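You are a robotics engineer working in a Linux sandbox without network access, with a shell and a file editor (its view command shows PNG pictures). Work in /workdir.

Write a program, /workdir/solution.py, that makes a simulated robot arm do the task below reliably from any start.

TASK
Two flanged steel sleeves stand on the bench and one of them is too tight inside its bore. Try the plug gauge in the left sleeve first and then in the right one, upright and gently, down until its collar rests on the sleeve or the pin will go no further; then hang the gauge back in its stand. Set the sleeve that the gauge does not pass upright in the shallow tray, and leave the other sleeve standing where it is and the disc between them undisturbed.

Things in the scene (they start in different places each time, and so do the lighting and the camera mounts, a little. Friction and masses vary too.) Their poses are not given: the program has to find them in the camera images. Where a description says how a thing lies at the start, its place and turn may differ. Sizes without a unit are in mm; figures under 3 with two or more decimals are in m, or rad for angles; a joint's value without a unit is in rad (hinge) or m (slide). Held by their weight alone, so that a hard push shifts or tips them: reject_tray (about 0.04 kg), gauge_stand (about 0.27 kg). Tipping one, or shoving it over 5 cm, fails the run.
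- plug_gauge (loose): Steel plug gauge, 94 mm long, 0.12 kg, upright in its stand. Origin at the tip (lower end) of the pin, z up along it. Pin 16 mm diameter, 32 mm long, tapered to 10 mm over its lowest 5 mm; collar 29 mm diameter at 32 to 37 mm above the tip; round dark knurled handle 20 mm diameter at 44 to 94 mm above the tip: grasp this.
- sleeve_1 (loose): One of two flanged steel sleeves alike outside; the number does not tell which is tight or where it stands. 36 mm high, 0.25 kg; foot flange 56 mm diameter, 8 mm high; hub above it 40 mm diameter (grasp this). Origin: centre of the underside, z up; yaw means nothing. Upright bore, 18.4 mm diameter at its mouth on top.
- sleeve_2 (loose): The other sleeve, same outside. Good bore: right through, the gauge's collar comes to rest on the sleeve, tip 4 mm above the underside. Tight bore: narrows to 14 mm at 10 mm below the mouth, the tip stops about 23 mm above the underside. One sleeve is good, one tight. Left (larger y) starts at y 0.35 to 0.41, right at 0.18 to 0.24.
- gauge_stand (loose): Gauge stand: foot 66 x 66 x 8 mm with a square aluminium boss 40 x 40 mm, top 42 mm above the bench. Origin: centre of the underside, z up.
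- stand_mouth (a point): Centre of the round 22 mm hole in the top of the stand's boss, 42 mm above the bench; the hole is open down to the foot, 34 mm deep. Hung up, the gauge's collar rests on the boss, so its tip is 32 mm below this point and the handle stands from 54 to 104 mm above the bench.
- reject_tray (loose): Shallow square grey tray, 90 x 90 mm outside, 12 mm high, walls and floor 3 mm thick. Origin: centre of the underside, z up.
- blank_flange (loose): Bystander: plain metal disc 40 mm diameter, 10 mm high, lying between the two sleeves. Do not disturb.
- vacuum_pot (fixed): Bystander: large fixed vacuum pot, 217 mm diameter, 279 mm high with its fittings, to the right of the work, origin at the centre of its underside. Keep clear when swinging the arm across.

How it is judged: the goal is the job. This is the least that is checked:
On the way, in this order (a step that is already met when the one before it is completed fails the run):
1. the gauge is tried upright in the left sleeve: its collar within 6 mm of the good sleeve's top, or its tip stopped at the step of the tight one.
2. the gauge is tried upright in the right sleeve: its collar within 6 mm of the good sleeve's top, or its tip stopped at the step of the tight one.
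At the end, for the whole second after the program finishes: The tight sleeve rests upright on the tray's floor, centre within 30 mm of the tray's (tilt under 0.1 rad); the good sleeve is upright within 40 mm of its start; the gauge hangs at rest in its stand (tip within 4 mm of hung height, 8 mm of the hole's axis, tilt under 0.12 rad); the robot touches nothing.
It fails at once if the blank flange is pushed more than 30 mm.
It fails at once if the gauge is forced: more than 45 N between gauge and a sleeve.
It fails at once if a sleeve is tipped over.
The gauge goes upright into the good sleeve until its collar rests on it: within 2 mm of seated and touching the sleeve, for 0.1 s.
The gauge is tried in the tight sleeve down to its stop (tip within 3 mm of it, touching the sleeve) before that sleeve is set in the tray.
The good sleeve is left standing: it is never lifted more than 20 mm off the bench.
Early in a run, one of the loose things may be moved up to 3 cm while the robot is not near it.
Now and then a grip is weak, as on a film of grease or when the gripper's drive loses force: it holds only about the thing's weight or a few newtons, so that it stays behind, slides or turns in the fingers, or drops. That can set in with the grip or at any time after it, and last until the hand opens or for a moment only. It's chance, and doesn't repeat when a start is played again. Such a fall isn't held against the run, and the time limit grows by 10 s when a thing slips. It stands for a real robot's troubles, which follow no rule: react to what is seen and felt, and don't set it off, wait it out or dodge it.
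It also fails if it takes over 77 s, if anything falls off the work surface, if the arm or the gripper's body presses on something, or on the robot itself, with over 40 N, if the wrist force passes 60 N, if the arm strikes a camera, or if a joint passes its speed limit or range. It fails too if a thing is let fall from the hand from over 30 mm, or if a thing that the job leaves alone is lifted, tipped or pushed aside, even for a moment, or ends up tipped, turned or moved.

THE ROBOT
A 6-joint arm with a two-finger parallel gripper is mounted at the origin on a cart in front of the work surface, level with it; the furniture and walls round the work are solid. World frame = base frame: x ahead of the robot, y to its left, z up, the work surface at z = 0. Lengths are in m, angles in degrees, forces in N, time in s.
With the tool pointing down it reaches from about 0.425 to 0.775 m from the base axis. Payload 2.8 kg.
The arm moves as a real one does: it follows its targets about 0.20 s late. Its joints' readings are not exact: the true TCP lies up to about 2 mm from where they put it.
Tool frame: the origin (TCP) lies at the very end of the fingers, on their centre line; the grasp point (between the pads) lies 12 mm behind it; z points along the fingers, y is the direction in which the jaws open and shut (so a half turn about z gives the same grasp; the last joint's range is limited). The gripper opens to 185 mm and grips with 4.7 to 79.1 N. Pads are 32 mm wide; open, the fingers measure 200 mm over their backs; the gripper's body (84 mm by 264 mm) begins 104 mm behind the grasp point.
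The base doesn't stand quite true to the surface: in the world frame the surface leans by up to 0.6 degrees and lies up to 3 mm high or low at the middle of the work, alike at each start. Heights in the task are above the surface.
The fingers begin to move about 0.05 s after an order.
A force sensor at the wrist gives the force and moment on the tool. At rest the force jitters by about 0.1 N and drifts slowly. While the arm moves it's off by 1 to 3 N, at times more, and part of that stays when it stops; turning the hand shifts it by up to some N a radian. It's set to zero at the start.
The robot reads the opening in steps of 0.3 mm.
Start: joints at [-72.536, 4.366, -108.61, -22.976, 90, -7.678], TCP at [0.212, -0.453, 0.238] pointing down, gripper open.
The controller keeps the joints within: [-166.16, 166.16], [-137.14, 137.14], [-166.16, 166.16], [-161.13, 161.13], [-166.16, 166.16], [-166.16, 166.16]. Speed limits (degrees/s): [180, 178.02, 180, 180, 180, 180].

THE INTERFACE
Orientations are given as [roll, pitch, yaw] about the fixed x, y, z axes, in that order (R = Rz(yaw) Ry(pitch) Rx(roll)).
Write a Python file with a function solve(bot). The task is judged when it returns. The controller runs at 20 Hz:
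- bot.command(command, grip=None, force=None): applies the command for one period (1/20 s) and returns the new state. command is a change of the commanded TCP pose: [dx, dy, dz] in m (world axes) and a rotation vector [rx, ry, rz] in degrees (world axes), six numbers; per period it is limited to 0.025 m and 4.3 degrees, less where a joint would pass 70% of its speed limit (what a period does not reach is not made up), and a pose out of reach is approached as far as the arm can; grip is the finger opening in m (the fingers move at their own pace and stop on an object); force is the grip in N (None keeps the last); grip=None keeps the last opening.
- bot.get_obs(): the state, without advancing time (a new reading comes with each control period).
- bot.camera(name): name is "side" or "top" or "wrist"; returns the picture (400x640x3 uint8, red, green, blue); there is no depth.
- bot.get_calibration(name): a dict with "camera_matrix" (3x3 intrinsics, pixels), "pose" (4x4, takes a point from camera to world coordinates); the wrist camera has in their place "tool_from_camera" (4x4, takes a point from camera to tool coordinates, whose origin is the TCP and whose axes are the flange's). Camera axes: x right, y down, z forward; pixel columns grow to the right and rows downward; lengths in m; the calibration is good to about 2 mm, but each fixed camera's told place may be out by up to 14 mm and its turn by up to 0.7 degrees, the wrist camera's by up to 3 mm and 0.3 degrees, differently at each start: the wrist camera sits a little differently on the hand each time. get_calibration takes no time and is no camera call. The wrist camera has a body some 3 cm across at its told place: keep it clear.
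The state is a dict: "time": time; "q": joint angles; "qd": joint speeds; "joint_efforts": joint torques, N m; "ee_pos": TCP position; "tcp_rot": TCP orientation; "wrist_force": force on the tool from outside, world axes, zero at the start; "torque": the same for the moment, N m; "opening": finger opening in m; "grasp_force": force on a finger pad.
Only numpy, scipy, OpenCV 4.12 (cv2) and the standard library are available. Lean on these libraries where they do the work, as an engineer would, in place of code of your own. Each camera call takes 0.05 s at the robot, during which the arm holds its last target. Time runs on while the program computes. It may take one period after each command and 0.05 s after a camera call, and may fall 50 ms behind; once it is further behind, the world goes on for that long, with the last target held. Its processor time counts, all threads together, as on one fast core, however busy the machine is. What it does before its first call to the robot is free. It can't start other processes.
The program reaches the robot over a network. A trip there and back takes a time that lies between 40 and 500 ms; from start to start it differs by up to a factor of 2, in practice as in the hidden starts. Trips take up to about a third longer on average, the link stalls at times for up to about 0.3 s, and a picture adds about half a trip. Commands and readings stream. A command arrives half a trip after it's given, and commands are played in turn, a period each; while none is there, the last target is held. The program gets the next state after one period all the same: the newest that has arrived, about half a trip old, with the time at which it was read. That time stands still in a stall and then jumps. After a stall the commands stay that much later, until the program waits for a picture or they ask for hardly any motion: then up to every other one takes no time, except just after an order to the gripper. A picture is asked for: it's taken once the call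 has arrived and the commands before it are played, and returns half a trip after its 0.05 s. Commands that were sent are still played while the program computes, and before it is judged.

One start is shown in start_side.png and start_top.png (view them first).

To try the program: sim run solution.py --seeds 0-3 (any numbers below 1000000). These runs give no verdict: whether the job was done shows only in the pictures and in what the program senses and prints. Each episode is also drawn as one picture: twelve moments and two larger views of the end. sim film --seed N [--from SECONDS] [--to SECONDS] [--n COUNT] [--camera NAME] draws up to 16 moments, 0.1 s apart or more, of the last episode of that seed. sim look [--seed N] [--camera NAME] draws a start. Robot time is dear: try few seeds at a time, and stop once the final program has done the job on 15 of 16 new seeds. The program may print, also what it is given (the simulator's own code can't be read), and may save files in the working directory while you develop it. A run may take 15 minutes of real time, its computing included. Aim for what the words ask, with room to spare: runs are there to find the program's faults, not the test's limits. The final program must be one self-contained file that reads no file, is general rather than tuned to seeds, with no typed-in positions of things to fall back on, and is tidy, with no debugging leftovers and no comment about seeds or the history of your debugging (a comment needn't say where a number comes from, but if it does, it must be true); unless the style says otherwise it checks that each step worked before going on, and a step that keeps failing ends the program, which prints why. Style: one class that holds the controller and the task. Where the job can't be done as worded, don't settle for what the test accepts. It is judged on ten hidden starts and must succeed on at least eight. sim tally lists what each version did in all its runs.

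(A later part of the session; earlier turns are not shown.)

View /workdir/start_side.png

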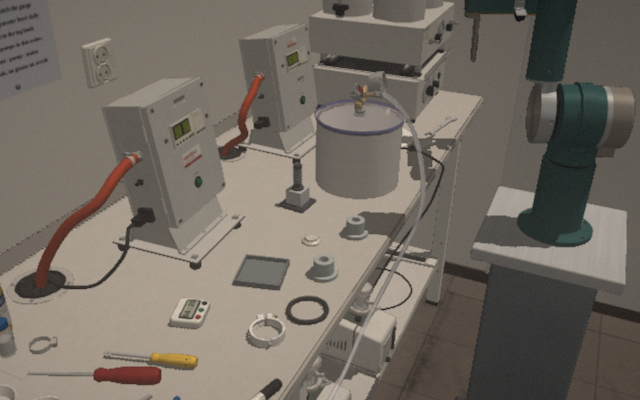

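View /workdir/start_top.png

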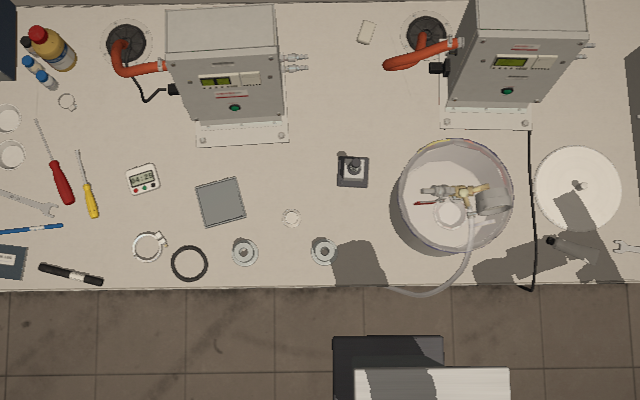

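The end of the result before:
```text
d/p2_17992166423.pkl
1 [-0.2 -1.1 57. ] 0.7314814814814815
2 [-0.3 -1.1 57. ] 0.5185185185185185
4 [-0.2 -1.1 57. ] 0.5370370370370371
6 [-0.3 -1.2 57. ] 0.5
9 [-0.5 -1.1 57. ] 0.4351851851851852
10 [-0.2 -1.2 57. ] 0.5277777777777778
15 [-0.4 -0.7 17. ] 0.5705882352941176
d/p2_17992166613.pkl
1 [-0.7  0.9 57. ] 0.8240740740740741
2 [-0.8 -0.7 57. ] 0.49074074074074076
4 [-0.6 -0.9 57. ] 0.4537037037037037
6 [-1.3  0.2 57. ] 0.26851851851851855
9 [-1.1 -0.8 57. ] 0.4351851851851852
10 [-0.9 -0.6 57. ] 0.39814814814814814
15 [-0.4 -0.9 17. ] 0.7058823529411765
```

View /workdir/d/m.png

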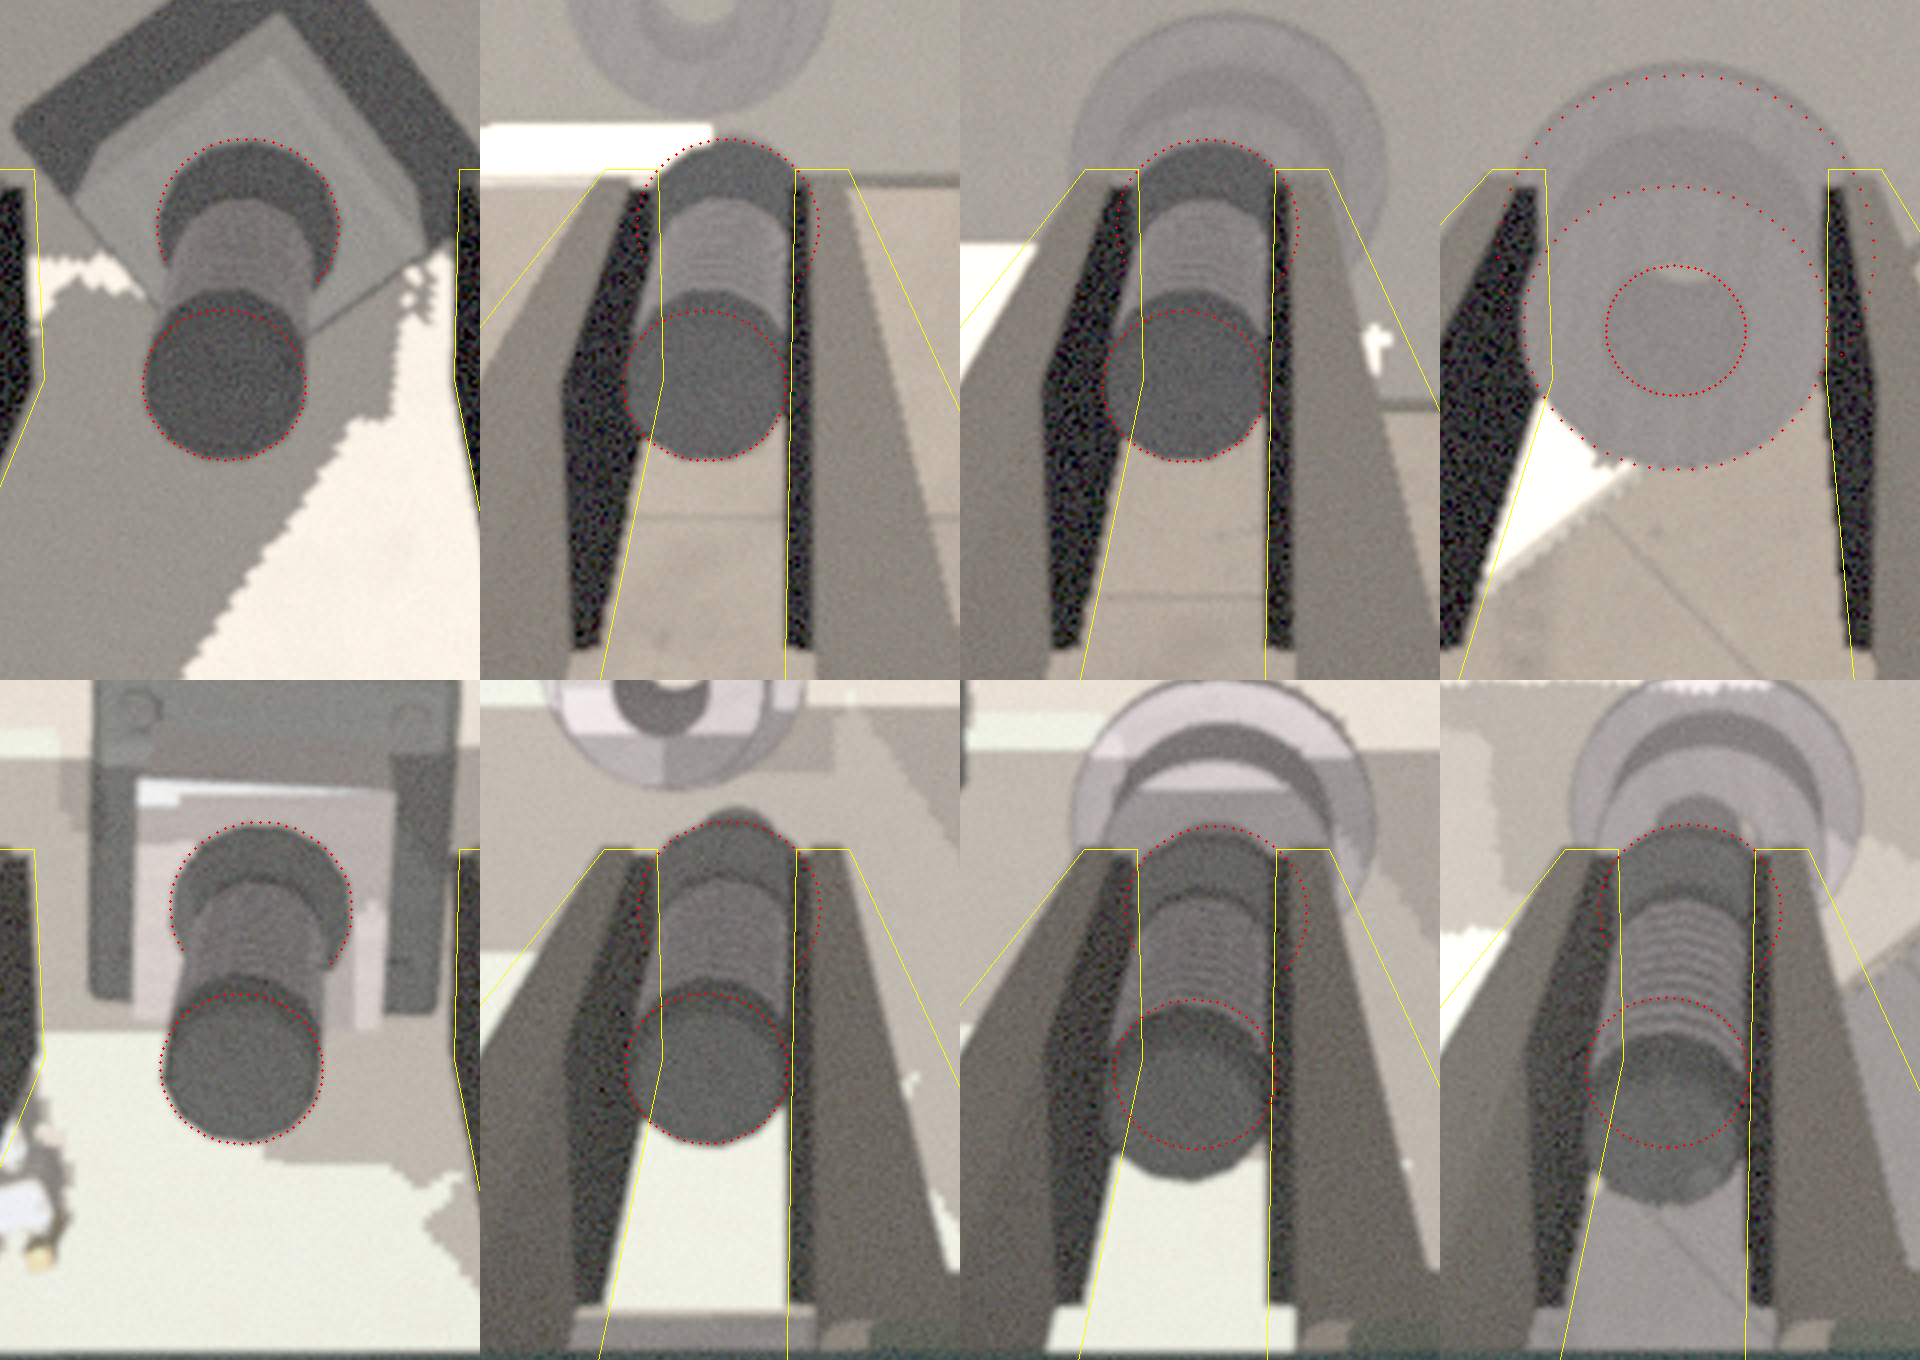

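```bash
cd /workdir; cat > solution.py <<'E'
"""Try a plug gauge in two sleeves and set the tight sleeve in the reject tray.

Parts are found by matching their rims to picture edges: roughly in the top camera, then
closely in the wrist camera just before each use. The wrist camera also follows the part
in the fingers, and every move that ends on something is guarded by the wrist force.
Lengths are in m, forces in N and angles in rad unless marked otherwise.
"""
from collections import deque
from itertools import product
from types import SimpleNamespace

import cv2
import numpy as np
from scipy.ndimage import map_coordinates
from scipy.spatial.transform import Rotation

MM = 1e-3
PERIOD = 0.05
UP = np.array([0.0, 0.0, 1.0])
FLIP = Rotation.from_euler("x", np.pi)
TRIES = 4

# Part models, in mm. Rims (shape, half width, height) show as edges; solids (shape, half
# width, bottom, top) can hide them. A part that is picked up has the height at which the
# fingertips take it, the height about which it can turn between the pads, its width there
# and its grip force. One that takes the gauge has the height of its mouth and the heights
# at which the gauge's tip can come to rest.
ROUND, SQUARE = "round", "square"
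GOOD_STOP, TIGHT_STOP, HUNG_STOP = 4, 23, 10
GAUGE = SimpleNamespace(
    rims=[(ROUND, 9.8, 93.5), (ROUND, 14.2, 32.5)],
    low_rims=[(ROUND, 9.9, 88), (ROUND, 9.9, 47.5)],
    solids=[(ROUND, 9.9, 44, 93), (ROUND, 14.2, 32, 37)],
    take=58, pivot=76, width=20, force=15)
SLEEVE = SimpleNamespace(
    rims=[(ROUND, 9.2, 36), (ROUND, 20, 36), (ROUND, 28, 8)],
    low_rims=[(ROUND, 20, 8), (ROUND, 28, 0)],
    solids=[(ROUND, 20, 8, 36), (ROUND, 28, 0, 8)],
    take=18, pivot=27, width=40, force=40, mouth=36, stops=(GOOD_STOP, TIGHT_STOP))
STAND = SimpleNamespace(
    rims=[(ROUND, 11, 42), (SQUARE, 20, 42), (SQUARE, 33, 8)],
    low_rims=[(SQUARE, 20, 8), (SQUARE, 33, 0)],
    solids=[(SQUARE, 20, 8, 42), (SQUARE, 33, 0, 8)],
    pivot=0, mouth=42, stops=(HUNG_STOP,))
LOADED_STAND = SimpleNamespace(
    rims=[(ROUND, 9.8, 103.5), (ROUND, 14.2, 45)] + STAND.rims[1:],
    low_rims=STAND.low_rims, solids=STAND.solids + [(ROUND, 9.9, 54, 103)], pivot=0)
TRAY = SimpleNamespace(
    rims=[(SQUARE, 45, 12), (SQUARE, 42, 12)],
    low_rims=[(SQUARE, 45, 0)], solids=[(SQUARE, 45, 0, 12)], pivot=0)
POT = SimpleNamespace(rims=[(ROUND, 105, 165)])
POT_RADIUS, POT_HEIGHT = 109 * MM, 279 * MM
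GAUGE_TOP, TRAY_FLOOR = 104 * MM, 3 * MM

# The work cell: where to search (centre, half size), and the space that the instruments
# along the back of the bench take up (everything beyond these x, y corners).
WORK_AREA = np.array([0.5, 0.33, 0]), (0.2, 0.23)
POT_AREA = np.array([0.5, -0.1, 0]), (0.2, 0.2)
KEEP_OUT = [(0.68, 0.29), (0.74, -np.inf)]
HAND_HALF_SIZE = np.array([42, 132]) * MM
HAND_MARGIN = 50 * MM
NEAREST_REACH = 0.41

# Motion.
SPEED, TURN_SPEED, ACCELERATION, GENTLE = 0.4, np.radians(78), 1.0, 0.25
PRESS_SPEED, PRESS_LEAD = 10 * MM, 6 * MM
LIGHT_TOUCH, FIRM_TOUCH = 1.8, 4.5
TRAVEL_HEIGHT = 128 * MM
OPEN_WIDTH = 62 * MM

# Vision: the log-brightness slope per pixel below which an edge counts as noise, the
# lowest score that counts as a match, and how many pixels a held part may seem to move.
EDGE_NOISE = 0.012
MATCH = 0.3
SLIP_PIXELS = 1.8


class GaugeJob:
    """The arm's controller, its vision and the task.

    Moves are given for the origin of the part in the hand, which they keep upright, or
    for the TCP when the hand is empty. A step that keeps failing raises RuntimeError.
    """

    def __init__(self, bot):
        self.bot = bot
        self.calibration = {name: bot.get_calibration(name) for name in ("top", "wrist")}
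        self.tool_from_camera = np.array(self.calibration["wrist"]["tool_from_camera"])
        self.state = bot.get_obs()
        self.recent = deque([self.state], maxlen=4)
        self.target = self.tool()
        self.part = None
        self.held = self.pose(np.zeros(3), FLIP)
        self.last_held_at = None
        self.grip_slipped = False
        self.pot = self.stand = self.tray = self.sleeves = None

    # ---------------------------------------------------------------------- task

    def run(self):
        self.survey()
        self.swing_over_pot()
        self.take_gauge()
        tight, good = self.test_sleeves()
        self.hang_gauge()
        self.reject(tight, good)
        self.report(f"done: the {tight.name} is tight and stands in the tray")

    def report(self, message):
        print(f"{self.state['time']:5.1f} s  {message}")

    def survey(self):
        """Find everything roughly in the top camera."""
        view = self.look("top")

        def find(name, part, area, step, taken=()):
            pose, score = self.search(view, part, *area, step, taken)
            if score < MATCH:
                raise RuntimeError(f"the {name} is not to be seen in the top camera")
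            return SimpleNamespace(name=name, part=part, pose=pose, at=pose[:3, 3], yaw=0.0)

        self.pot = find("pot", POT, POT_AREA, 3 * MM)
        self.tray = find("tray", TRAY, WORK_AREA, 2 * MM)
        self.stand = find("stand", LOADED_STAND, WORK_AREA, 2 * MM, [self.tray])
        first = find("first sleeve", SLEEVE, WORK_AREA, 1.5 * MM, [self.tray, self.stand])
        second = find("second sleeve", SLEEVE, WORK_AREA, 1.5 * MM, [self.tray, self.stand, first])
        self.sleeves = sorted([first, second], key=lambda sleeve: -sleeve.at[1])
        self.sleeves[0].name, self.sleeves[1].name = "left sleeve", "right sleeve"
        self.target = self.tool()

    def take_gauge(self):
        """Grasp the gauge in its stand and draw it out."""
        stand = self.stand
        view = self.visit(stand)
        self.place(stand, self.refine(view, LOADED_STAND, stand.pose, z=3 * MM, xy=3 * MM)[0])
        for thing in [self.tray] + self.sleeves:
            thing.at[2] = stand.at[2]
        stand.part = STAND
        self.move(stand.at + TRAVEL_HEIGHT * UP, stand.yaw)
        self.move(stand.at + (HUNG_STOP + GAUGE.take) * MM * UP, stand.yaw)
        self.grasp_gauge(stand, STAND.stops)
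        self.draw_gauge(stand, HUNG_STOP)

    def test_sleeves(self):
        """Try the gauge in the left sleeve, then the right. Returns (tight, good)."""
        for _ in range(2):
            stops = []
            for sleeve in self.sleeves:
                stops.append(self.insert_gauge(sleeve))
                if self.grip_slipped:
                    self.grasp_gauge(sleeve, stops[-1:])
                self.draw_gauge(sleeve, stops[-1])
            if stops[0] != stops[1]:
                return self.sleeves if stops[0] == TIGHT_STOP else self.sleeves[::-1]
            self.report("both sleeves gave the same result")
        self.hang_gauge()
        raise RuntimeError("the gauge does not tell the sleeves apart")

    def hang_gauge(self):
        """Hang the gauge in its stand, let go and see that it hangs there."""
        stand = self.stand
        for _ in range(TRIES):
            self.insert_gauge(stand)
            self.release()
            self.move(stand.at + TRAVEL_HEIGHT * UP, stand.yaw)
            pose, score = self.find_gauge(self.look(), stand, STAND.stops)
            if score >= MATCH and self.lean(pose) < 0.09:
                stand.part = LOADED_STAND
                return
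            self.report("the gauge does not hang straight")
            self.grasp_gauge(stand, STAND.stops)
            self.draw_gauge(stand, HUNG_STOP)
        raise RuntimeError("the gauge will not hang in its stand")

    def grasp_gauge(self, holder, stops):
        """Take a fresh grip on the gauge where it rests in the stand or a sleeve."""
        for _ in range(TRIES):
            self.release()
            self.settle()
            pose, score = self.find_gauge(self.look(), holder, stops)
            if score < MATCH:
                raise RuntimeError(f"the gauge is neither in the hand nor in the {holder.name}")
            # The jaws straighten a lean across them, so only the lean along them is followed.
            along = self.heading(holder.yaw)
            spot = pose[:3, 3] + GAUGE.take * MM * UP + along * (along @ pose[:3, 2]) * GAUGE.pivot * MM
            if self.carried()[2, 3] > spot[2] + 20 * MM:
                self.move(np.r_[spot[:2], self.carried()[2, 3]], holder.yaw)
            if np.linalg.norm(spot - self.carried()[:3, 3]) > 3 * MM:
                self.move(spot, holder.yaw)
            if self.grasp(GAUGE, pose):
                return
        raise RuntimeError("the fingers will not close on the gauge")

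    def draw_gauge(self, holder, stop):
        """Lift the gauge clear, and take it again if it stays behind or moves in the grip."""
        for _ in range(TRIES):
            clear = holder.at[2] + TRAVEL_HEIGHT - GAUGE.take * MM
            self.rise(clear - self.carried()[2, 3])
            self.settle()
            self.watch_grip(self.look())
            if not self.grip_slipped:
                return
            if self.part and self.depth_in(holder) < 0:
                self.insert_gauge(holder)
            self.grasp_gauge(holder, [stop])
        raise RuntimeError(f"the gauge will not come out of the {holder.name}")

    def insert_gauge(self, holder):
        """Lower the gauge into the stand or a sleeve. Returns the stop at which it rests."""
        stops = holder.part.stops
        for _ in range(TRIES):
            self.watch_grip(self.visit(holder))
            for _ in range(2):
                if self.part:
                    self.move(holder.at + (holder.part.mouth + 5) * MM * UP, holder.yaw)
                    self.settle()
                if not self.watch_grip(self.look()):
                    break
            stopped = False
            while self.part and not stopped:
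                floor = holder.at[2] + (min(stops) - 7) * MM
                firm = self.press(floor)
                stopped = self.watch_grip(self.look()) or firm or self.aimed()[2, 3] <= floor
            if not self.part:
                self.grasp_gauge(holder, stops)
            else:
                tip = holder.part.mouth - self.depth_in(holder) / MM
                stop = min(stops, key=lambda height: abs(height - tip))
                self.report(f"{holder.name}: the gauge stops with its tip at {tip:.1f} mm")
                if -8 < tip - stop < 5 and (firm or self.grip_slipped):
                    return stop
            self.rise(holder.at[2] + TRAVEL_HEIGHT - GAUGE.take * MM - self.carried()[2, 3])
        raise RuntimeError(f"the gauge will not go into the {holder.name}")

    def depth_in(self, holder):
        return holder.at[2] + holder.part.mouth * MM - self.carried()[2, 3]

    def reject(self, sleeve, good):
        """Set the sleeve in the tray and see that it stands on the tray's floor."""
        tray = self.tray
        self.visit(tray)
        for _ in range(TRIES):
            self.visit(sleeve)
            if self.stands_in_tray(sleeve):
                return
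            if self.lift_sleeve(sleeve):
                self.carry_to_tray(good)
            if self.part:
                self.set_down(sleeve.at[2] if self.grip_slipped else tray.at[2])
            sleeve.at[:2] = self.last_held_at[:2]
            self.release()
            self.rise(tray.at[2] + TRAVEL_HEIGHT - self.aimed()[2, 3], ACCELERATION)
            if np.linalg.norm(sleeve.at - tray.at) < 90 * MM:
                view = self.visit(tray)
                if self.locate(view, sleeve, 30 * MM) and self.stands_in_tray(sleeve):
                    return
        raise RuntimeError(f"the {sleeve.name} could not be set in the tray")

    def lift_sleeve(self, sleeve):
        """Grasp the sleeve's hub and lift it a little. Returns whether it is held firmly."""
        self.last_held_at = sleeve.at.copy()
        self.move(sleeve.at + 70 * MM * UP, sleeve.yaw)
        self.move(sleeve.at + SLEEVE.take * MM * UP, sleeve.yaw)
        self.settle()
        if not self.grasp(SLEEVE, self.pose(sleeve.at)):
            return False
        self.rise(25 * MM)
        self.settle()
        return not self.watch_grip(self.look())

    def carry_to_tray(self, good):
        """Carry the sleeve over the tray, no higher than what stands on the way needs."""
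        tray = self.tray
        path = self.route(tray.at, tray.yaw)(np.linspace(0, 1, 30)[:, None])
        height = 25 * MM
        for thing, room, top in ((good, 70 * MM, 36 * MM), (self.stand, 80 * MM, GAUGE_TOP)):
            gaps = np.linalg.norm(path[:, :2] - thing.at[:2], axis=1)
            if gaps.min() < min(room, gaps[0] - MM):
                height = max(height, top + 15 * MM)
        if height > 25 * MM:
            self.rise(tray.at[2] + height - self.aimed()[2, 3], ACCELERATION)
        self.travel(tray.at + height * UP, tray.yaw)
        self.settle()
        self.watch_grip(self.look())
        if self.part:
            self.move(tray.at + 18 * MM * UP, tray.yaw)

    def set_down(self, surface):
        """Lower the held sleeve, upright, onto what is under it."""
        self.move(np.r_[self.aimed()[:2, 3], surface + 12 * MM], self.yaw())
        self.settle()
        self.press(surface - 6 * MM)

    def stands_in_tray(self, sleeve):
        """Whether the flange lies within the tray's walls, and so flat on its floor."""
        offset = self.apply(np.linalg.inv(self.tray.pose), sleeve.at)
        return np.abs(offset[:2]).max() < 12 * MM

    # ------------------------------------------------------------------- gripper

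    def release(self):
        """Open the fingers, if they aren't open."""
        self.forget_part()
        for _ in range(30):
            if abs(self.state["opening"] - OPEN_WIDTH) < 3 * MM:
                return
            self.step(grip=OPEN_WIDTH)
        raise RuntimeError("the fingers will not open")

    def forget_part(self):
        self.part, self.held = None, self.pose(np.zeros(3), FLIP)

    def grasp(self, part, pose):
        """Close on a part that rests at pose and measure how it lies in the fingers."""
        self.step(grip=0.0, force=part.force)
        closed = 0
        for _ in range(30):
            self.step()
            closed += self.state["opening"] < (part.width + 2) * MM
            if closed == 4:
                break
        if abs(self.state["opening"] / MM - part.width) > 3:
            self.report("the fingers did not close on the part")
            return False
        view = self.look()
        seen = np.linalg.inv(self.tool()) @ pose
        tilt = Rotation.from_euler("y", np.arctan2(-seen[0, 2], -seen[2, 2]))
        self.part, self.held = part, self.pose(seen[:3, 3] * [1, 0, 1], tilt * FLIP)
        fitted = self.refine(view, part, self.tool() @ self.held, xy=2 * MM, pitch=0.01)[0]
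        self.held = np.linalg.inv(self.tool()) @ fitted
        # The jaws centre the part, so a sideways offset is an error of the camera's mount.
        self.tool_from_camera[1, 3] -= self.held[1, 3]
        self.held[1, 3] = 0
        self.grip_slipped = False
        return True

    def watch_grip(self, view):
        """Measure the part in the fingers anew. Returns whether it has slipped or is lost."""
        if not self.part:
            return True
        part, tool = self.part, self.tool()
        if self.state["opening"] < (part.width - 5) * MM:
            self.report("the part has left the fingers")
            self.forget_part()
            self.grip_slipped = True
            return True
        before = tool @ self.held
        changes = [(x, 0, z, 0, pitch, 0) for x, z, pitch in product(
            np.arange(-6, 7, 3) * MM, np.arange(-38, 23, 1.5) * MM, np.radians(np.arange(-21, 22, 1.5)))]
        poses, scores = self.rate(view, part, before, changes)
        scores -= np.abs(changes) @ [10, 0, 1.5, 0, 0.1, 0]
        after = self.refine(view, part, poses[scores.argmax()], x=MM, z=3 * MM, pitch=0.05)[0]
        points = self.visible_rims(view, part, before)[0]
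        shift = np.subtract(*(self.project(view, self.apply(pose, points)) for pose in (after, before)))
        moved = np.percentile(np.linalg.norm(shift, axis=1), 85) > SLIP_PIXELS
        if moved:
            self.held = np.linalg.inv(tool) @ after
            self.report(f"the part has slid {(before[2, 3] - after[2, 3]) / MM:.0f} mm down "
                        f"in the fingers and leans {np.degrees(self.lean(after)):.0f} degrees")
        slack = self.state["grasp_force"] < 0.5 * part.force
        if slack:
            self.report("the grip has lost its force")
        self.grip_slipped |= moved or slack
        return moved

    # -------------------------------------------------------------------- motion

    def tool(self):
        """The tool's measured pose."""
        return self.pose(self.state["ee_pos"], Rotation.from_euler("xyz", self.state["tcp_rot"], degrees=True))

    def carried(self):
        """The measured pose of the part in the hand."""
        return self.tool() @ self.held

    def aimed(self):
        """The commanded pose of the part in the hand."""
        return self.target @ self.held

    def yaw(self):
        return np.arctan2(self.target[0, 1], -self.target[1, 1])

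    def step(self, target=None, grip=None, force=None):
        """Command a tool pose for one period."""
        target = self.target if target is None else target
        turn = Rotation.from_matrix(target[:3, :3] @ self.target[:3, :3].T).as_rotvec(degrees=True)
        self.state = self.bot.command(np.r_[target[:3, 3] - self.target[:3, 3], turn], grip, force)
        self.target = target
        self.recent.append(self.state)
        if self.part and self.state["opening"] > (self.part.width - 5) * MM:
            self.last_held_at = self.carried()[:3, 3]

    def settle(self):
        """Wait for the arm to come to rest. If it stays short of its target, go on from there."""
        for count in range(40):
            self.step()
            error = np.linalg.norm(self.state["ee_pos"] - self.target[:3, 3])
            if count >= 3 and error < 2 * MM and np.abs(self.state["qd"]).max() < 0.7:
                return
        self.report(f"the arm stays {error / MM:.0f} mm short of its target")
        self.target = self.tool()

    def follow(self, path, rotation, acceleration=ACCELERATION):
        """Run smoothly along path(0..1) while turning to the given orientation."""
        start = Rotation.from_matrix(self.aimed()[:3, :3])
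        turn = (rotation * start.inv()).as_rotvec()
        angle = np.linalg.norm(turn)
        length = np.linalg.norm(np.diff(path(np.linspace(0, 1, 20)[:, None]), axis=0), axis=1).sum()
        duration = max(1.5 * length / SPEED, 1.5 * angle / TURN_SPEED,
                       np.sqrt(6 * max(length, 0.15 * angle) / acceleration))
        part_from_tool = np.linalg.inv(self.held)
        for time in np.linspace(0, 1, int(duration / PERIOD) + 2)[1:]:
            s = time * time * (3 - 2 * time)
            self.step(self.pose(path(s), Rotation.from_rotvec(s * turn) * start) @ part_from_tool)

    def move(self, position, yaw):
        start = self.aimed()[:3, 3]
        self.follow(lambda s: start + s * (position - start), Rotation.from_rotvec(yaw * UP))

    def rise(self, distance, acceleration=GENTLE):
        """Go straight up without turning."""
        start = self.aimed()
        self.follow(lambda s: start[:3, 3] + s * distance * UP,
                    Rotation.from_matrix(start[:3, :3]), acceleration)

    def travel(self, position, yaw):
        self.follow(self.route(position, yaw), Rotation.from_rotvec(yaw * UP))

    def route(self, position, yaw):
        """A path to position, bowed away from the pot as far as the turning hand needs."""
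        start, start_yaw = self.aimed()[:3, 3], self.yaw()
        away = ((start + position) / 2 - self.pot.at) * [1, 1, 0]
        away /= np.linalg.norm(away)
        shares = np.linspace(0, 1, 15)
        for bow in np.arange(0, 0.09, 0.01):
            def path(s, bow=bow):
                return start + s * (position - start) + 4 * s * (1 - s) * bow * away
            gaps = self.pot_gap(path(shares[:, None]), start_yaw + shares * (yaw - start_yaw))
            if gaps.min() >= min(0.7 * HAND_MARGIN, gaps[0] - MM, gaps[-1] - MM):
                break
        return path

    def swing_over_pot(self):
        """Rise above the pot and swing round the base to over the stand."""
        height = POT_HEIGHT + 50 * MM
        self.step(grip=OPEN_WIDTH)
        self.rise(height - self.target[2, 3], ACCELERATION)
        start, end = complex(*self.target[:2, 3]), complex(*self.stand.at[:2])
        end *= min(1, 0.6 / abs(end))

        def arc(s):
            point = start * (end / start) ** s
            return point.real * np.array([1, 0, 0]) + point.imag * np.array([0, 1, 0]) + height * UP

        self.follow(arc, Rotation.from_rotvec(self.free_yaw(self.stand.at) * UP))

    def press(self, floor):
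        """Go down slowly until something resists or the floor height is reached.

        Returns whether the contact is firm. A light force that lasts stops the move too:
        that is all a part shows when it slides in a weak grip.
        """
        for _ in range(3):
            self.step()
        zero = np.mean([state["wrist_force"][2] for state in self.recent])
        dragging = waiting = 0
        while waiting < 9:
            lead = self.state["ee_pos"][2] - self.target[2, 3]
            if dragging < 7 and self.aimed()[2, 3] > floor and lead < PRESS_LEAD:
                waiting = 0
                self.step(self.pose(-PRESS_SPEED * PERIOD * UP) @ self.target)
            else:
                waiting += 1
                self.step()
            force = self.state["wrist_force"][2] - zero
            if force > FIRM_TOUCH:
                lead = self.state["ee_pos"][2] - self.target[2, 3]
                self.step(self.pose((lead - MM) * UP) @ self.target)
                for _ in range(7):
                    self.step()
                return True
            dragging = dragging + 1 if force > LIGHT_TOUCH or dragging >= 7 else 0
        return False

    def pot_gap(self, positions, yaws):
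        """Level distance between the gripper's body and the pot."""
        offset = self.pot.at - positions
        local = (offset[..., 0] + 1j * offset[..., 1]) * np.exp(-1j * yaws)
        outside = np.maximum(np.abs(np.c_[local.real, local.imag]) - HAND_HALF_SIZE, 0)
        return np.linalg.norm(outside, axis=1) - POT_RADIUS

    def free_yaw(self, position):
        """The least turned hand that keeps clear of the pot and the instruments."""
        yaws = np.radians(np.arange(-90, 91, 5))
        outline = np.array([complex(x, y) for x, y in
                            product((-1, 1), np.linspace(-1, 1, 15)) * HAND_HALF_SIZE])
        body = complex(*position[:2]) + np.exp(1j * yaws)[:, None] * outline
        gaps = [np.maximum(x - body.real, y - body.imag).min(1) + 15 * MM for x, y in KEEP_OUT]
        gap = np.min(gaps + [self.pot_gap(position, yaws)], axis=0)
        return yaws[np.argmax(np.minimum(gap, HAND_MARGIN) - 3 * MM * np.abs(yaws))]

    # -------------------------------------------------------------------- seeing

    def look(self, name="wrist"):
        """A picture with its projection. Log brightness keeps edges strong in shadow."""
        picture = self.bot.camera(name)
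        self.state = self.bot.get_obs()
        calibration = self.calibration[name]
        camera = self.tool() @ self.tool_from_camera if name == "wrist" else calibration["pose"]
        image = cv2.GaussianBlur(np.log(picture.astype(np.float32) + 12), (0, 0), 0.8)
        return SimpleNamespace(image=image, edges=self.edge_field(image), eye=camera[:3, 3],
                               matrix=calibration["camera_matrix"] @ np.linalg.inv(camera)[:3])

    def visit(self, thing):
        """Go to where the wrist camera sees a thing past the fingers, and locate it there."""
        reach = 50 * MM
        for _ in range(TRIES):
            guess = thing.at.copy()
            thing.yaw = self.free_yaw(guess)
            spot = guess - 20 * MM * self.heading(thing.yaw)
            spot[:2] *= max(1, NEAREST_REACH / np.linalg.norm(spot[:2]))
            spot[2] += TRAVEL_HEIGHT - (self.part.take * MM if self.part else 0)
            self.travel(spot, thing.yaw)
            self.settle()
            view = self.look()
            if not self.locate(view, thing, reach):
                reach = 90 * MM
                thing.at[:2] -= 15 * MM * self.heading(thing.yaw)[:2]
            elif np.linalg.norm(thing.at - guess) < 18 * MM:
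                return view
        raise RuntimeError(f"the {thing.name} is not to be seen in the wrist camera")

    def locate(self, view, thing, reach):
        """Update the place of a thing from a picture. Returns whether it was found."""
        others = [other for other in [self.stand] + self.sleeves
                  if other is not thing and thing is not self.tray]
        pose, score = self.search(view, thing.part, thing.at, reach, 1.5 * MM, others, 35 * MM)
        if score >= MATCH:
            self.place(thing, self.refine(view, thing.part, pose, xy=3 * MM, yaw=0.05)[0])
        return score >= MATCH

    @staticmethod
    def place(thing, pose):
        thing.pose, thing.at = pose, pose[:3, 3]

    def find_gauge(self, view, holder, stops):
        """Pose and score of the gauge resting in a holder at one of the given stops."""
        changes = []
        for stop in stops:
            leans = np.radians(np.arange(-9, 9.1, 1.5) if stop == TIGHT_STOP else [0])
            shifts = (np.arange(-3, 4, 3) if stop == TIGHT_STOP else np.arange(-7, 8)) * MM
            lever = GAUGE.pivot * MM
            changes += [(x + pitch * lever, y - roll * lever, (stop - stops[0]) * MM, roll, pitch, 0)
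                        for x, y, roll, pitch in product(shifts, shifts, leans, leans)]
        poses, scores = self.rate(view, GAUGE, self.pose(holder.at + stops[0] * MM * UP), changes)
        best = poses[scores.argmax()]
        return self.refine(view, GAUGE, best, xy=2 * MM, roll=0.01, pitch=0.01)

    @staticmethod
    def edge_field(image):
        """Colour structure tensor per pixel: (xx - yy, 2 xy, xx + yy)."""
        gx = cv2.Sobel(image, cv2.CV_32F, 1, 0, scale=0.125)
        gy = cv2.Sobel(image, cv2.CV_32F, 0, 1, scale=0.125)
        mean = np.full((1, 3), 1 / 3, np.float32)
        xx, yy, xy = (cv2.transform(a * b, mean) for a, b in ((gx, gx), (gy, gy), (gx, gy)))
        return xx - yy, 2 * xy, xx + yy

    def search(self, view, part, centre, reach, step, taken=(), room=55 * MM):
        """Best match of an upright part within reach (x, y) of centre and away from taken.

        The picture is rectified onto the plane of each rim and correlated with that rim.
        Returns the pose and a score from 0 (no edges agree) to 1.
        """
        border = int(max(rim[1] for rim in part.rims) * MM * 1.42 / step) + 3
        span = (np.broadcast_to(reach, 2) / step).astype(int)
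        corner = centre[:2] - (span + border) * step
        size = tuple(int(n) for n in 2 * (span + border) + 1)
        square = any(rim[0] == SQUARE for rim in part.rims)
        yaws = np.radians(np.arange(0, 90, 5) if square else [0])
        total = np.zeros((len(yaws), 2 * span[1] + 1, 2 * span[0] + 1), np.float32)
        for shape, half, height in part.rims:
            plane = np.array([[step, 0, corner[0]], [0, step, corner[1]],
                              [0, 0, centre[2] + height * MM], [0, 0, 1]])
            flat = cv2.warpPerspective(view.image, view.matrix @ plane, size, borderMode=cv2.BORDER_REPLICATE,
                                       flags=cv2.INTER_LINEAR | cv2.WARP_INVERSE_MAP)
            cos2, sin2, energy = self.edge_field(flat)
            field = cv2.GaussianBlur(np.dstack([cos2, sin2]) / (energy + EDGE_NOISE ** 2)[..., None], (0, 0), 0.6)
            points, tangents = self.rim_points(shape, half, height, 120)
            for k, yaw in enumerate(yaws if shape == SQUARE else [0]):
                spots = (points[:, 0] + 1j * points[:, 1]) * np.exp(1j * yaw) / step + border * (1 + 1j)
                doubled = ((tangents[:, 1] - 1j * tangents[:, 0]) * np.exp(1j * yaw)) ** 2
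                kernel = np.zeros((2 * border + 1, 2 * border + 1, 2), np.float32)
                np.add.at(kernel, (np.rint(spots.imag).astype(int), np.rint(spots.real).astype(int)),
                          np.c_[doubled.real, doubled.imag] / len(points))
                total[k if shape == SQUARE else slice(None)] += cv2.matchTemplate(field, kernel, cv2.TM_CCORR)
        x, y = np.meshgrid(*(centre[i] + np.arange(-span[i], span[i] + 1) * step for i in (0, 1)))
        for thing in taken:
            total[:, np.hypot(x - thing.at[0], y - thing.at[1]) < room] = 0
        k, row, column = np.unravel_index(total.argmax(), total.shape)
        pose = self.pose([x[row, column], y[row, column], centre[2]], Rotation.from_rotvec(yaws[k] * UP))
        return pose, total.max() / len(part.rims)

    def rate(self, view, part, pose, changes):
        """The poses that result from the changes, and how well each fits the picture."""
        points, tangents = (column[::3] for column in self.visible_rims(view, part, pose))
        poses = self.changed(part, pose, changes)
        pixels, normals = self.rim_pixels(view, poses, points, tangents)
        across, energy = self.edge_across(view, pixels, normals, order=0)
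        return poses, ((2 * across - energy) / (energy + (2 * EDGE_NOISE) ** 2)).mean(1)

    def refine(self, view, part, pose, xy=0.0, x=0.0, z=0.0, roll=0.0, pitch=0.0, yaw=0.0):
        """Fit a pose to the nearest edges by robust least squares.

        The keywords say how far the pose may be off, in the part's frame. Returns the pose
        and the share of the visible rim that lies on an edge.
        """
        points, tangents = self.visible_rims(view, part, pose)
        spread = np.array([xy + x, xy, z, roll, pitch, yaw])
        offsets = np.arange(-4, 4.1, 0.5)
        change = np.zeros(6)
        for window in (2.5, 2.0, 1.5, 1.2, 1.0, 1.0):
            trials = self.changed(part, pose, (change + 0.01 * np.eye(7, 6, -1)) * spread)
            pixels, normals = self.rim_pixels(view, trials, points, tangents)
            slopes = ((pixels[1:] - pixels[0]) * normals[0]).sum(2).T / 0.01
            pixels, normals = pixels[0][:, None], normals[0][:, None]
            across, energy = self.edge_across(view, pixels + offsets[:, None] * normals, normals)
            size = np.sqrt(across)
            left, middle, right = size[:, :-2], size[:, 1:-1], size[:, 2:]
            peak = (middle >= left) & (middle > right) & (across > 0.8 * energy)[:, 1:-1]
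            where = offsets[1:-1] + peak * 0.25 * (right - left) / np.maximum(2 * middle - left - right, 1e-9)
            strength = peak * middle ** 2 / (middle ** 2 + EDGE_NOISE ** 2)
            merit = strength / (1 + (where / window) ** 2) ** 2
            best = np.arange(len(points)), merit.argmax(1)
            weighted = slopes.T * merit[best]
            change += np.linalg.solve(weighted @ slopes + np.eye(6), weighted @ where[best] - change)
        on_edge = (np.abs(where[best]) < 1.0) & (strength[best] > 0.3)
        return self.changed(part, pose, [change * spread])[0], on_edge.mean()

    def visible_rims(self, view, part, pose):
        """Rim points and directions, in the part's frame, that the part itself doesn't hide."""
        rims = [self.rim_points(*rim, 64) for rim in part.rims + part.low_rims]
        points, tangents = (np.vstack(column) for column in zip(*rims))
        sight = self.apply(np.linalg.inv(pose), view.eye) - points
        sight /= np.linalg.norm(sight, axis=1, keepdims=True)
        ray = points[:, None] / MM + sight[:, None] * np.arange(1, 110, 2)[:, None]
        seen = np.ones(len(points), bool)
        for shape, half, bottom, top in part.solids:
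            width = np.linalg.norm(ray[..., :2], 2 if shape == ROUND else np.inf, axis=2)
            seen &= ~((width < half) & (ray[..., 2] > bottom) & (ray[..., 2] < top)).any(1)
        return points[seen], tangents[seen]

    def rim_pixels(self, view, poses, points, tangents):
        """Pixels of rim points under each of the poses, with the rim's normal there."""
        turn = poses[:, :3, :3].transpose(0, 2, 1)
        world = points @ turn + poses[:, None, :3, 3]
        pixels = self.project(view, world)
        along = self.project(view, world + tangents @ turn * MM) - pixels
        along /= np.linalg.norm(along, axis=-1, keepdims=True) + 1e-9
        return pixels, along[..., ::-1] * [1, -1]

    @staticmethod
    def edge_across(view, pixels, normals, order=1):
        """Squared gradient along the normals, and in all directions, at the pixels."""
        cos2, sin2, energy = (map_coordinates(field, [pixels[..., 1], pixels[..., 0]], order=order)
                              for field in view.edges)
        nx, ny = normals[..., 0], normals[..., 1]
        return np.maximum(energy + cos2 * (nx * nx - ny * ny) + sin2 * 2 * nx * ny, 0) / 2, energy

    # ------------------------------------------------------------------ geometry

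    @staticmethod
    def pose(position, rotation=None):
        matrix = np.eye(4)
        matrix[:3, 3] = position
        if rotation is not None:
            matrix[:3, :3] = rotation.as_matrix()
        return matrix

    @staticmethod
    def changed(part, pose, changes):
        """The pose after each change (shift, rotation vector about the part's pivot)."""
        changes, pivot = np.array(changes), part.pivot * MM * UP
        steps = np.tile(np.eye(4), (len(changes), 1, 1))
        steps[:, :3, :3] = Rotation.from_rotvec(changes[:, 3:]).as_matrix()
        steps[:, :3, 3] = changes[:, :3] + pivot - steps[:, :3, :3] @ pivot
        return pose @ steps

    @staticmethod
    def apply(matrix, points):
        return points @ matrix[:3, :3].T + matrix[:3, 3]

    def project(self, view, points):
        rays = self.apply(view.matrix, points)
        return rays[..., :2] / rays[..., 2:]

    @staticmethod
    def heading(yaw):
        """The level direction from the TCP towards the wrist camera."""
        return np.array([np.cos(yaw), np.sin(yaw), 0])

    @staticmethod
    def lean(pose):
        return np.arccos(min(pose[2, 2], 1))

    @staticmethod
    def rim_points(shape, half, height, count):
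        """Points along a rim and the rim's direction at each."""
        if shape == ROUND:
            outward = np.exp(2j * np.pi * np.arange(count) / count)
            points = half * outward
        else:
            outward = np.repeat([1, 1j, -1, -1j], count // 4)
            points = half * outward * (1 + 1j * np.tile(np.linspace(-0.85, 0.85, count // 4), 4))
        return (np.c_[points.real, points.imag, np.full(count, height)] * MM,
                np.c_[-outward.imag, outward.real, np.zeros(count)])


def solve(bot):
    job = GaugeJob(bot)
    try:
        job.run()
    except RuntimeError as error:
        job.report(f"stopped: {error}")
E
cat > t5.py <<'E'
import pickle,glob,time
from solution import *
np.set_printoptions(precision=1,suppress=True); cv2.setNumThreads(1)
class B:
    def __init__(s,cal,S): s.cal,s.S,s.i=cal,S,0
    def get_calibration(s,n): return s.cal[n]
    def get_obs(s): return s.S[s.i][2]
    def camera(s,n): return s.S[s.i][1]
    def command(s,*a): return s.get_obs()
if __name__=='__main__':
  for f in sorted(glob.glob('d/p2_*')):
    cal,S,L=pickle.load(open(f,'rb'));print(f)
    b=B(cal,S);j=GaugeJob(b);t=time.time();j.survey();print('survey',time.time()-t)
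    b.S=[s for s in S if s[0]=='wrist']
    def V(i): b.i=i;return j.look()
    v=V(0);t=time.time();j.locate(v,j.stand,.05);print(time.time()-t,j.stand.at*1e3)
    j.place(j.stand, j.refine(v, LOADED_STAND, j.stand.pose, z=3 * MM, xy=3 * MM)[0]);print(j.stand.at*1e3)
    for s in j.sleeves+[j.tray]: s.at[2]=j.stand.at[2]
    for i in (1,12):
        p,s=j.find_gauge(V(i),j.stand,[10]);print('gauge',p[:3,3]*1e3,s,np.degrees(j.lean(p)))
        if i==1:p0=p
    b.i=2;j.grasp(GAUGE,p0);print(j.held[:3,3]*1e3,j.tool_from_camera[1,3])
    for i in range(2,12):
        v=V(i);t=time.time();m=j.watch_grip(v);t=time.time()-t
        a,s=j.refine(v,GAUGE,j.carried(),x=.003,z=.01,pitch=.1);h=np.linalg.inv(j.tool())@a
        print(i,m,'t %.3f'%t,'tip',j.carried()[:3,3]*1e3-[0,0,j.stand.at[2]*1e3],'held',j.held[:3,3]*1e3,'free',h[:3,3]*1e3,round(np.degrees(h[0,2]),1),round(s,2))
        if i in(4,7):
            sl=j.sleeves[i>4];print('   ',j.locate(v,sl,.05),sl.at*1e3)
        if i in(5,6,8,9): a,s=j.refine(v,SLEEVE,sl.pose,xy=.002);print('    ',a[:3,3]*1e3,s)
    sl=j.sleeves[1];print('   ',j.locate(V(13),sl,.05),sl.at*1e3)
    b.i=14;j.grasp(SLEEVE,j.pose(sl.at));print(j.held[:3,3]*1e3,j.tool_from_camera[1,3])
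    for i in (15,16,17):
        v=V(i);t=time.time();m=j.watch_grip(v);t=time.time()-t
        a,s=j.refine(v,SLEEVE,j.carried(),x=.003,z=.01,pitch=.1);h=np.linalg.inv(j.tool())@a
        print(i,m,'t %.3f'%t,'held',j.held[:3,3]*1e3,'free',h[:3,3]*1e3,round(np.degrees(h[0,2]),1),round(s,2))
E
python3 t5.py
```

```bash
cd /workdir; for s in $(seq 9 40); do sim look --seed $s --camera top >/dev/null; done; cat > t6.py <<'E'
from t5 import *
cal,S,L=pickle.load(open(sorted(glob.glob('d/p2_*'))[0],'rb'))
out=[]
for k in range(1,41):
    im=cv2.imread('pics/look_%d.png'%k)
    b=B(cal,[('top',im[...,::-1],S[0][2])]);j=GaugeJob(b);sc=[]
    o=j.search
    def s2(*a):
        r=o(*a);sc.append(round(float(r[1]),2));return r
    j.search=s2;j.survey();v=j.look('top')
    sc.append(round(float(o(v,SLEEVE,*WORK_AREA,.0015,[j.tray,j.stand]+j.sleeves)[1]),2))
    print(k,sc,[(t.at[:2]*1e3).astype(int).tolist()+[int(round(np.degrees(j.free_yaw(t.at))))] for t in [j.stand,j.tray]+j.sleeves])
    for t,c in zip([j.pot,j.stand,j.tray]+j.sleeves,[(255,0,255),(0,255,0),(255,0,0),(0,0,255),(0,255,255)]):
        cv2.circle(im,tuple(j.project(v,t.at+.02*UP).astype(int).tolist()),3,c,-1)
    out.append(im[110:300,140:480])
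cv2.imwrite('d/m.png',np.vstack([np.hstack(out[i:i+5]) for i in range(0,40,5)]))
E
python3 t6.py
```

View /workdir/d/m.png

```text
d/p2_17992166423.pkl
survey 2.3130569458007812
0.4408257007598877 [551.  246.1   0. ]
[550.7 246.   -2.3]
gauge [549.2 244.4   7.8] 0.8627450980392157 0.9302898094648981
gauge [548.9 245.4   7.8] 0.8289473684210527 0.5645989047107655
[-2.   0.  57.8] 0.012087316548134623
2 False t 0.282 tip [549.7 244.1  10. ] held [-2.   0.  57.8] free [-1.8  0.  56.1] 1.4 0.72
3 False t 0.109 tip [548.7 243.8  60.2] held [-2.   0.  57.8] free [-1.8 -0.  56.1] 1.4 0.74
4 False t 0.090 tip [342.1 394.   62. ] held [-2.   0.  57.8] free [-2.   0.  56.1] 1.5 0.73
    True [365.7 404.3  -2.3]
5 False t 0.090 tip [363.4 405.   43.1] held [-2.   0.  57.8] free [-1.6  0.  56.1] 1.3 0.74
     [366.  404.1  -2.3] 0.5714285714285714
6 False t 0.091 tip [367.4 408.4   2.1] held [-2.   0.  57.8] free [-2.4  0.  56. ] 1.8 0.76
     [366.7 405.   -2.3] 0.2982456140350877
7 False t 0.091 tip [357.1 240.6  61.7] held [-2.   0.  57.8] free [-1.7  0.  56.2] 1.3 0.72
    True [356.5 235.7  -2.3]
8 False t 0.090 tip [356.3 237.1  43.2] held [-2.   0.  57.8] free [-1.7 -0.  56.6] 1.2 0.76
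     [355.9 235.9  -2.3] 0.47639484978540775
9 False t 0.089 tip [358.8 237.9  20.5] held [-2.   0.  57.8] free [-2.6 -0.  55.5] 2.2 0.74
     [358.1 236.4  -2.3] 0.45217391304347826
10 False t 0.089 tip [536.7 228.3  61.9] held [-2.   0.  57.8] free [-1.8 -0.  56.2] 1.3 0.68
11 False t 0.087 tip [549.8 244.4   9.9] held [-2.   0.  57.8] free [-2.1  0.  56. ] 1.7 0.72
    True [353.5 234.   -2.3]
[-0.1  0.  17.2] 0.012176403597556689
15 False t 0.216 held [-0.1  0.  17.2] free [ 0.4  0.  15.6] -0.6 0.66
16 False t 0.149 held [-0.1  0.  17.2] free [ 0.1  0.  16.5] 0.0 0.64
17 False t 0.134 held [-0.1  0.  17.2] free [ 0.3 -0.  16.1] -0.2 0.64
d/p2_17992166613.pkl
survey 2.2682714462280273
0.424882173538208 [522.1 480.5   0. ]
[521.8 480.6  -5.5]
gauge [519.6 479.7   4.5] 0.8235294117647058 0.9687017751367767
gauge [521.1 482.    4.5] 0.8431372549019608 0.8076770459152541
[-2.6  0.  57.4] 0.011851690703110934
2 False t 0.179 tip [519.4 480.1  10. ] held [-2.6  0.  57.4] free [-2.8  0.  58.6] 0.9 0.7
3 False t 0.098 tip [519.  479.8  60.7] held [-2.6  0.  57.4] free [-2.   0.  59.2] 0.1 0.59
4 False t 0.088 tip [455.3 383.8  61.9] held [-2.6  0.  57.4] free [-2.5 -0.  58.1] 0.7 0.62
    True [481.4 399.6  -5.5]
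5 False t 0.088 tip [478.2 400.1  43.2] held [-2.6  0.  57.4] free [-2.2  0.  58.4] 0.5 0.52
     [480.9 399.7  -5.5] 0.5887445887445888
 16.2 s  the part has slid -8 mm down in the fingers and leans 0 degrees
6 True t 0.086 tip [478.6 400.5  22.7] held [-2.   0.  49.7] free [-2.7  0.  50. ] 0.7 0.61
     [480.9 400.4  -5.5] 0.62882096069869
 18.6 s  the part has slid -0 mm down in the fingers and leans 4 degrees
7 True t 0.089 tip [340.4 243.1  69.6] held [ 3.4  0.  49.5] free [ 3.1  0.  50.6] -4.3 0.55
    True [366.8 226.6  -5.5]
8 False t 0.088 tip [369.6 224.7  50.9] held [ 3.4  0.  49.5] free [ 3.5  0.  51.5] -4.9 0.56
     [366.7 226.3  -5.5] 0.5670995670995671
 22.1 s  the part has slid 36 mm down in the fingers and leans 3 degrees
9 True t 0.090 tip [374.5 223.9   0.3] held [ 6.   0.  85.2] free [ 5.7  0.  87.4] -2.8 0.64
     [367.5 225.7  -5.5] 0.4847161572052402
 24.5 s  the part has slid -6 mm down in the fingers and leans 13 degrees
10 True t 0.086 tip [483.6 479.4  40.7] held [-18.7   0.   78.8] free [-21.1   0.   80.6] 13.8 0.48
 31.1 s  the part has slid 4 mm down in the fingers and leans 20 degrees
11 True t 0.080 tip [489.9 480.8 -21.5] held [-32.9   0.   82.7] free [-31.8   0.   79.8] 20.0 0.53
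    True [367.9 226.3  -5.5]
[ 0.2  0.  16.9] 0.011942412919131012
15 False t 0.223 held [ 0.2  0.  16.9] free [ 0.7 -0.  15.4] -0.9 0.75
16 False t 0.127 held [ 0.2  0.  16.9] free [ 0.6  0.  15.8] -0.8 0.75
17 False t 0.160 held [ 0.2  0.  16.9] free [ 0.7 -0.  16. ] -0.9 0.67
```

```text
Traceback (most recent call last):
  File "/workdir/t6.py", line 12, in <module>
    print(k,sc,[(t.at[:2]*1e3).astype(int).tolist()+[int(round(np.degrees(j.free_yaw(t.at))))] for t in [j.stand,j.tray]+j.sleeves])
                                                                          ~~~~~~~~~~^^^^^^
  File "/workdir/solution.py", line 496, in free_yaw
    product((-1, 1), np.linspace(-1, 1, 15)) * HAND_HALF_SIZE])
    ~~~~~~~~~~~~~~~~~~~~~~~~~~~~~~~~~~~~~~~~~^~~~~~~~~~~~~~~~
TypeError: unsupported operand type(s) for *: 'itertools.product' and 'float'
```

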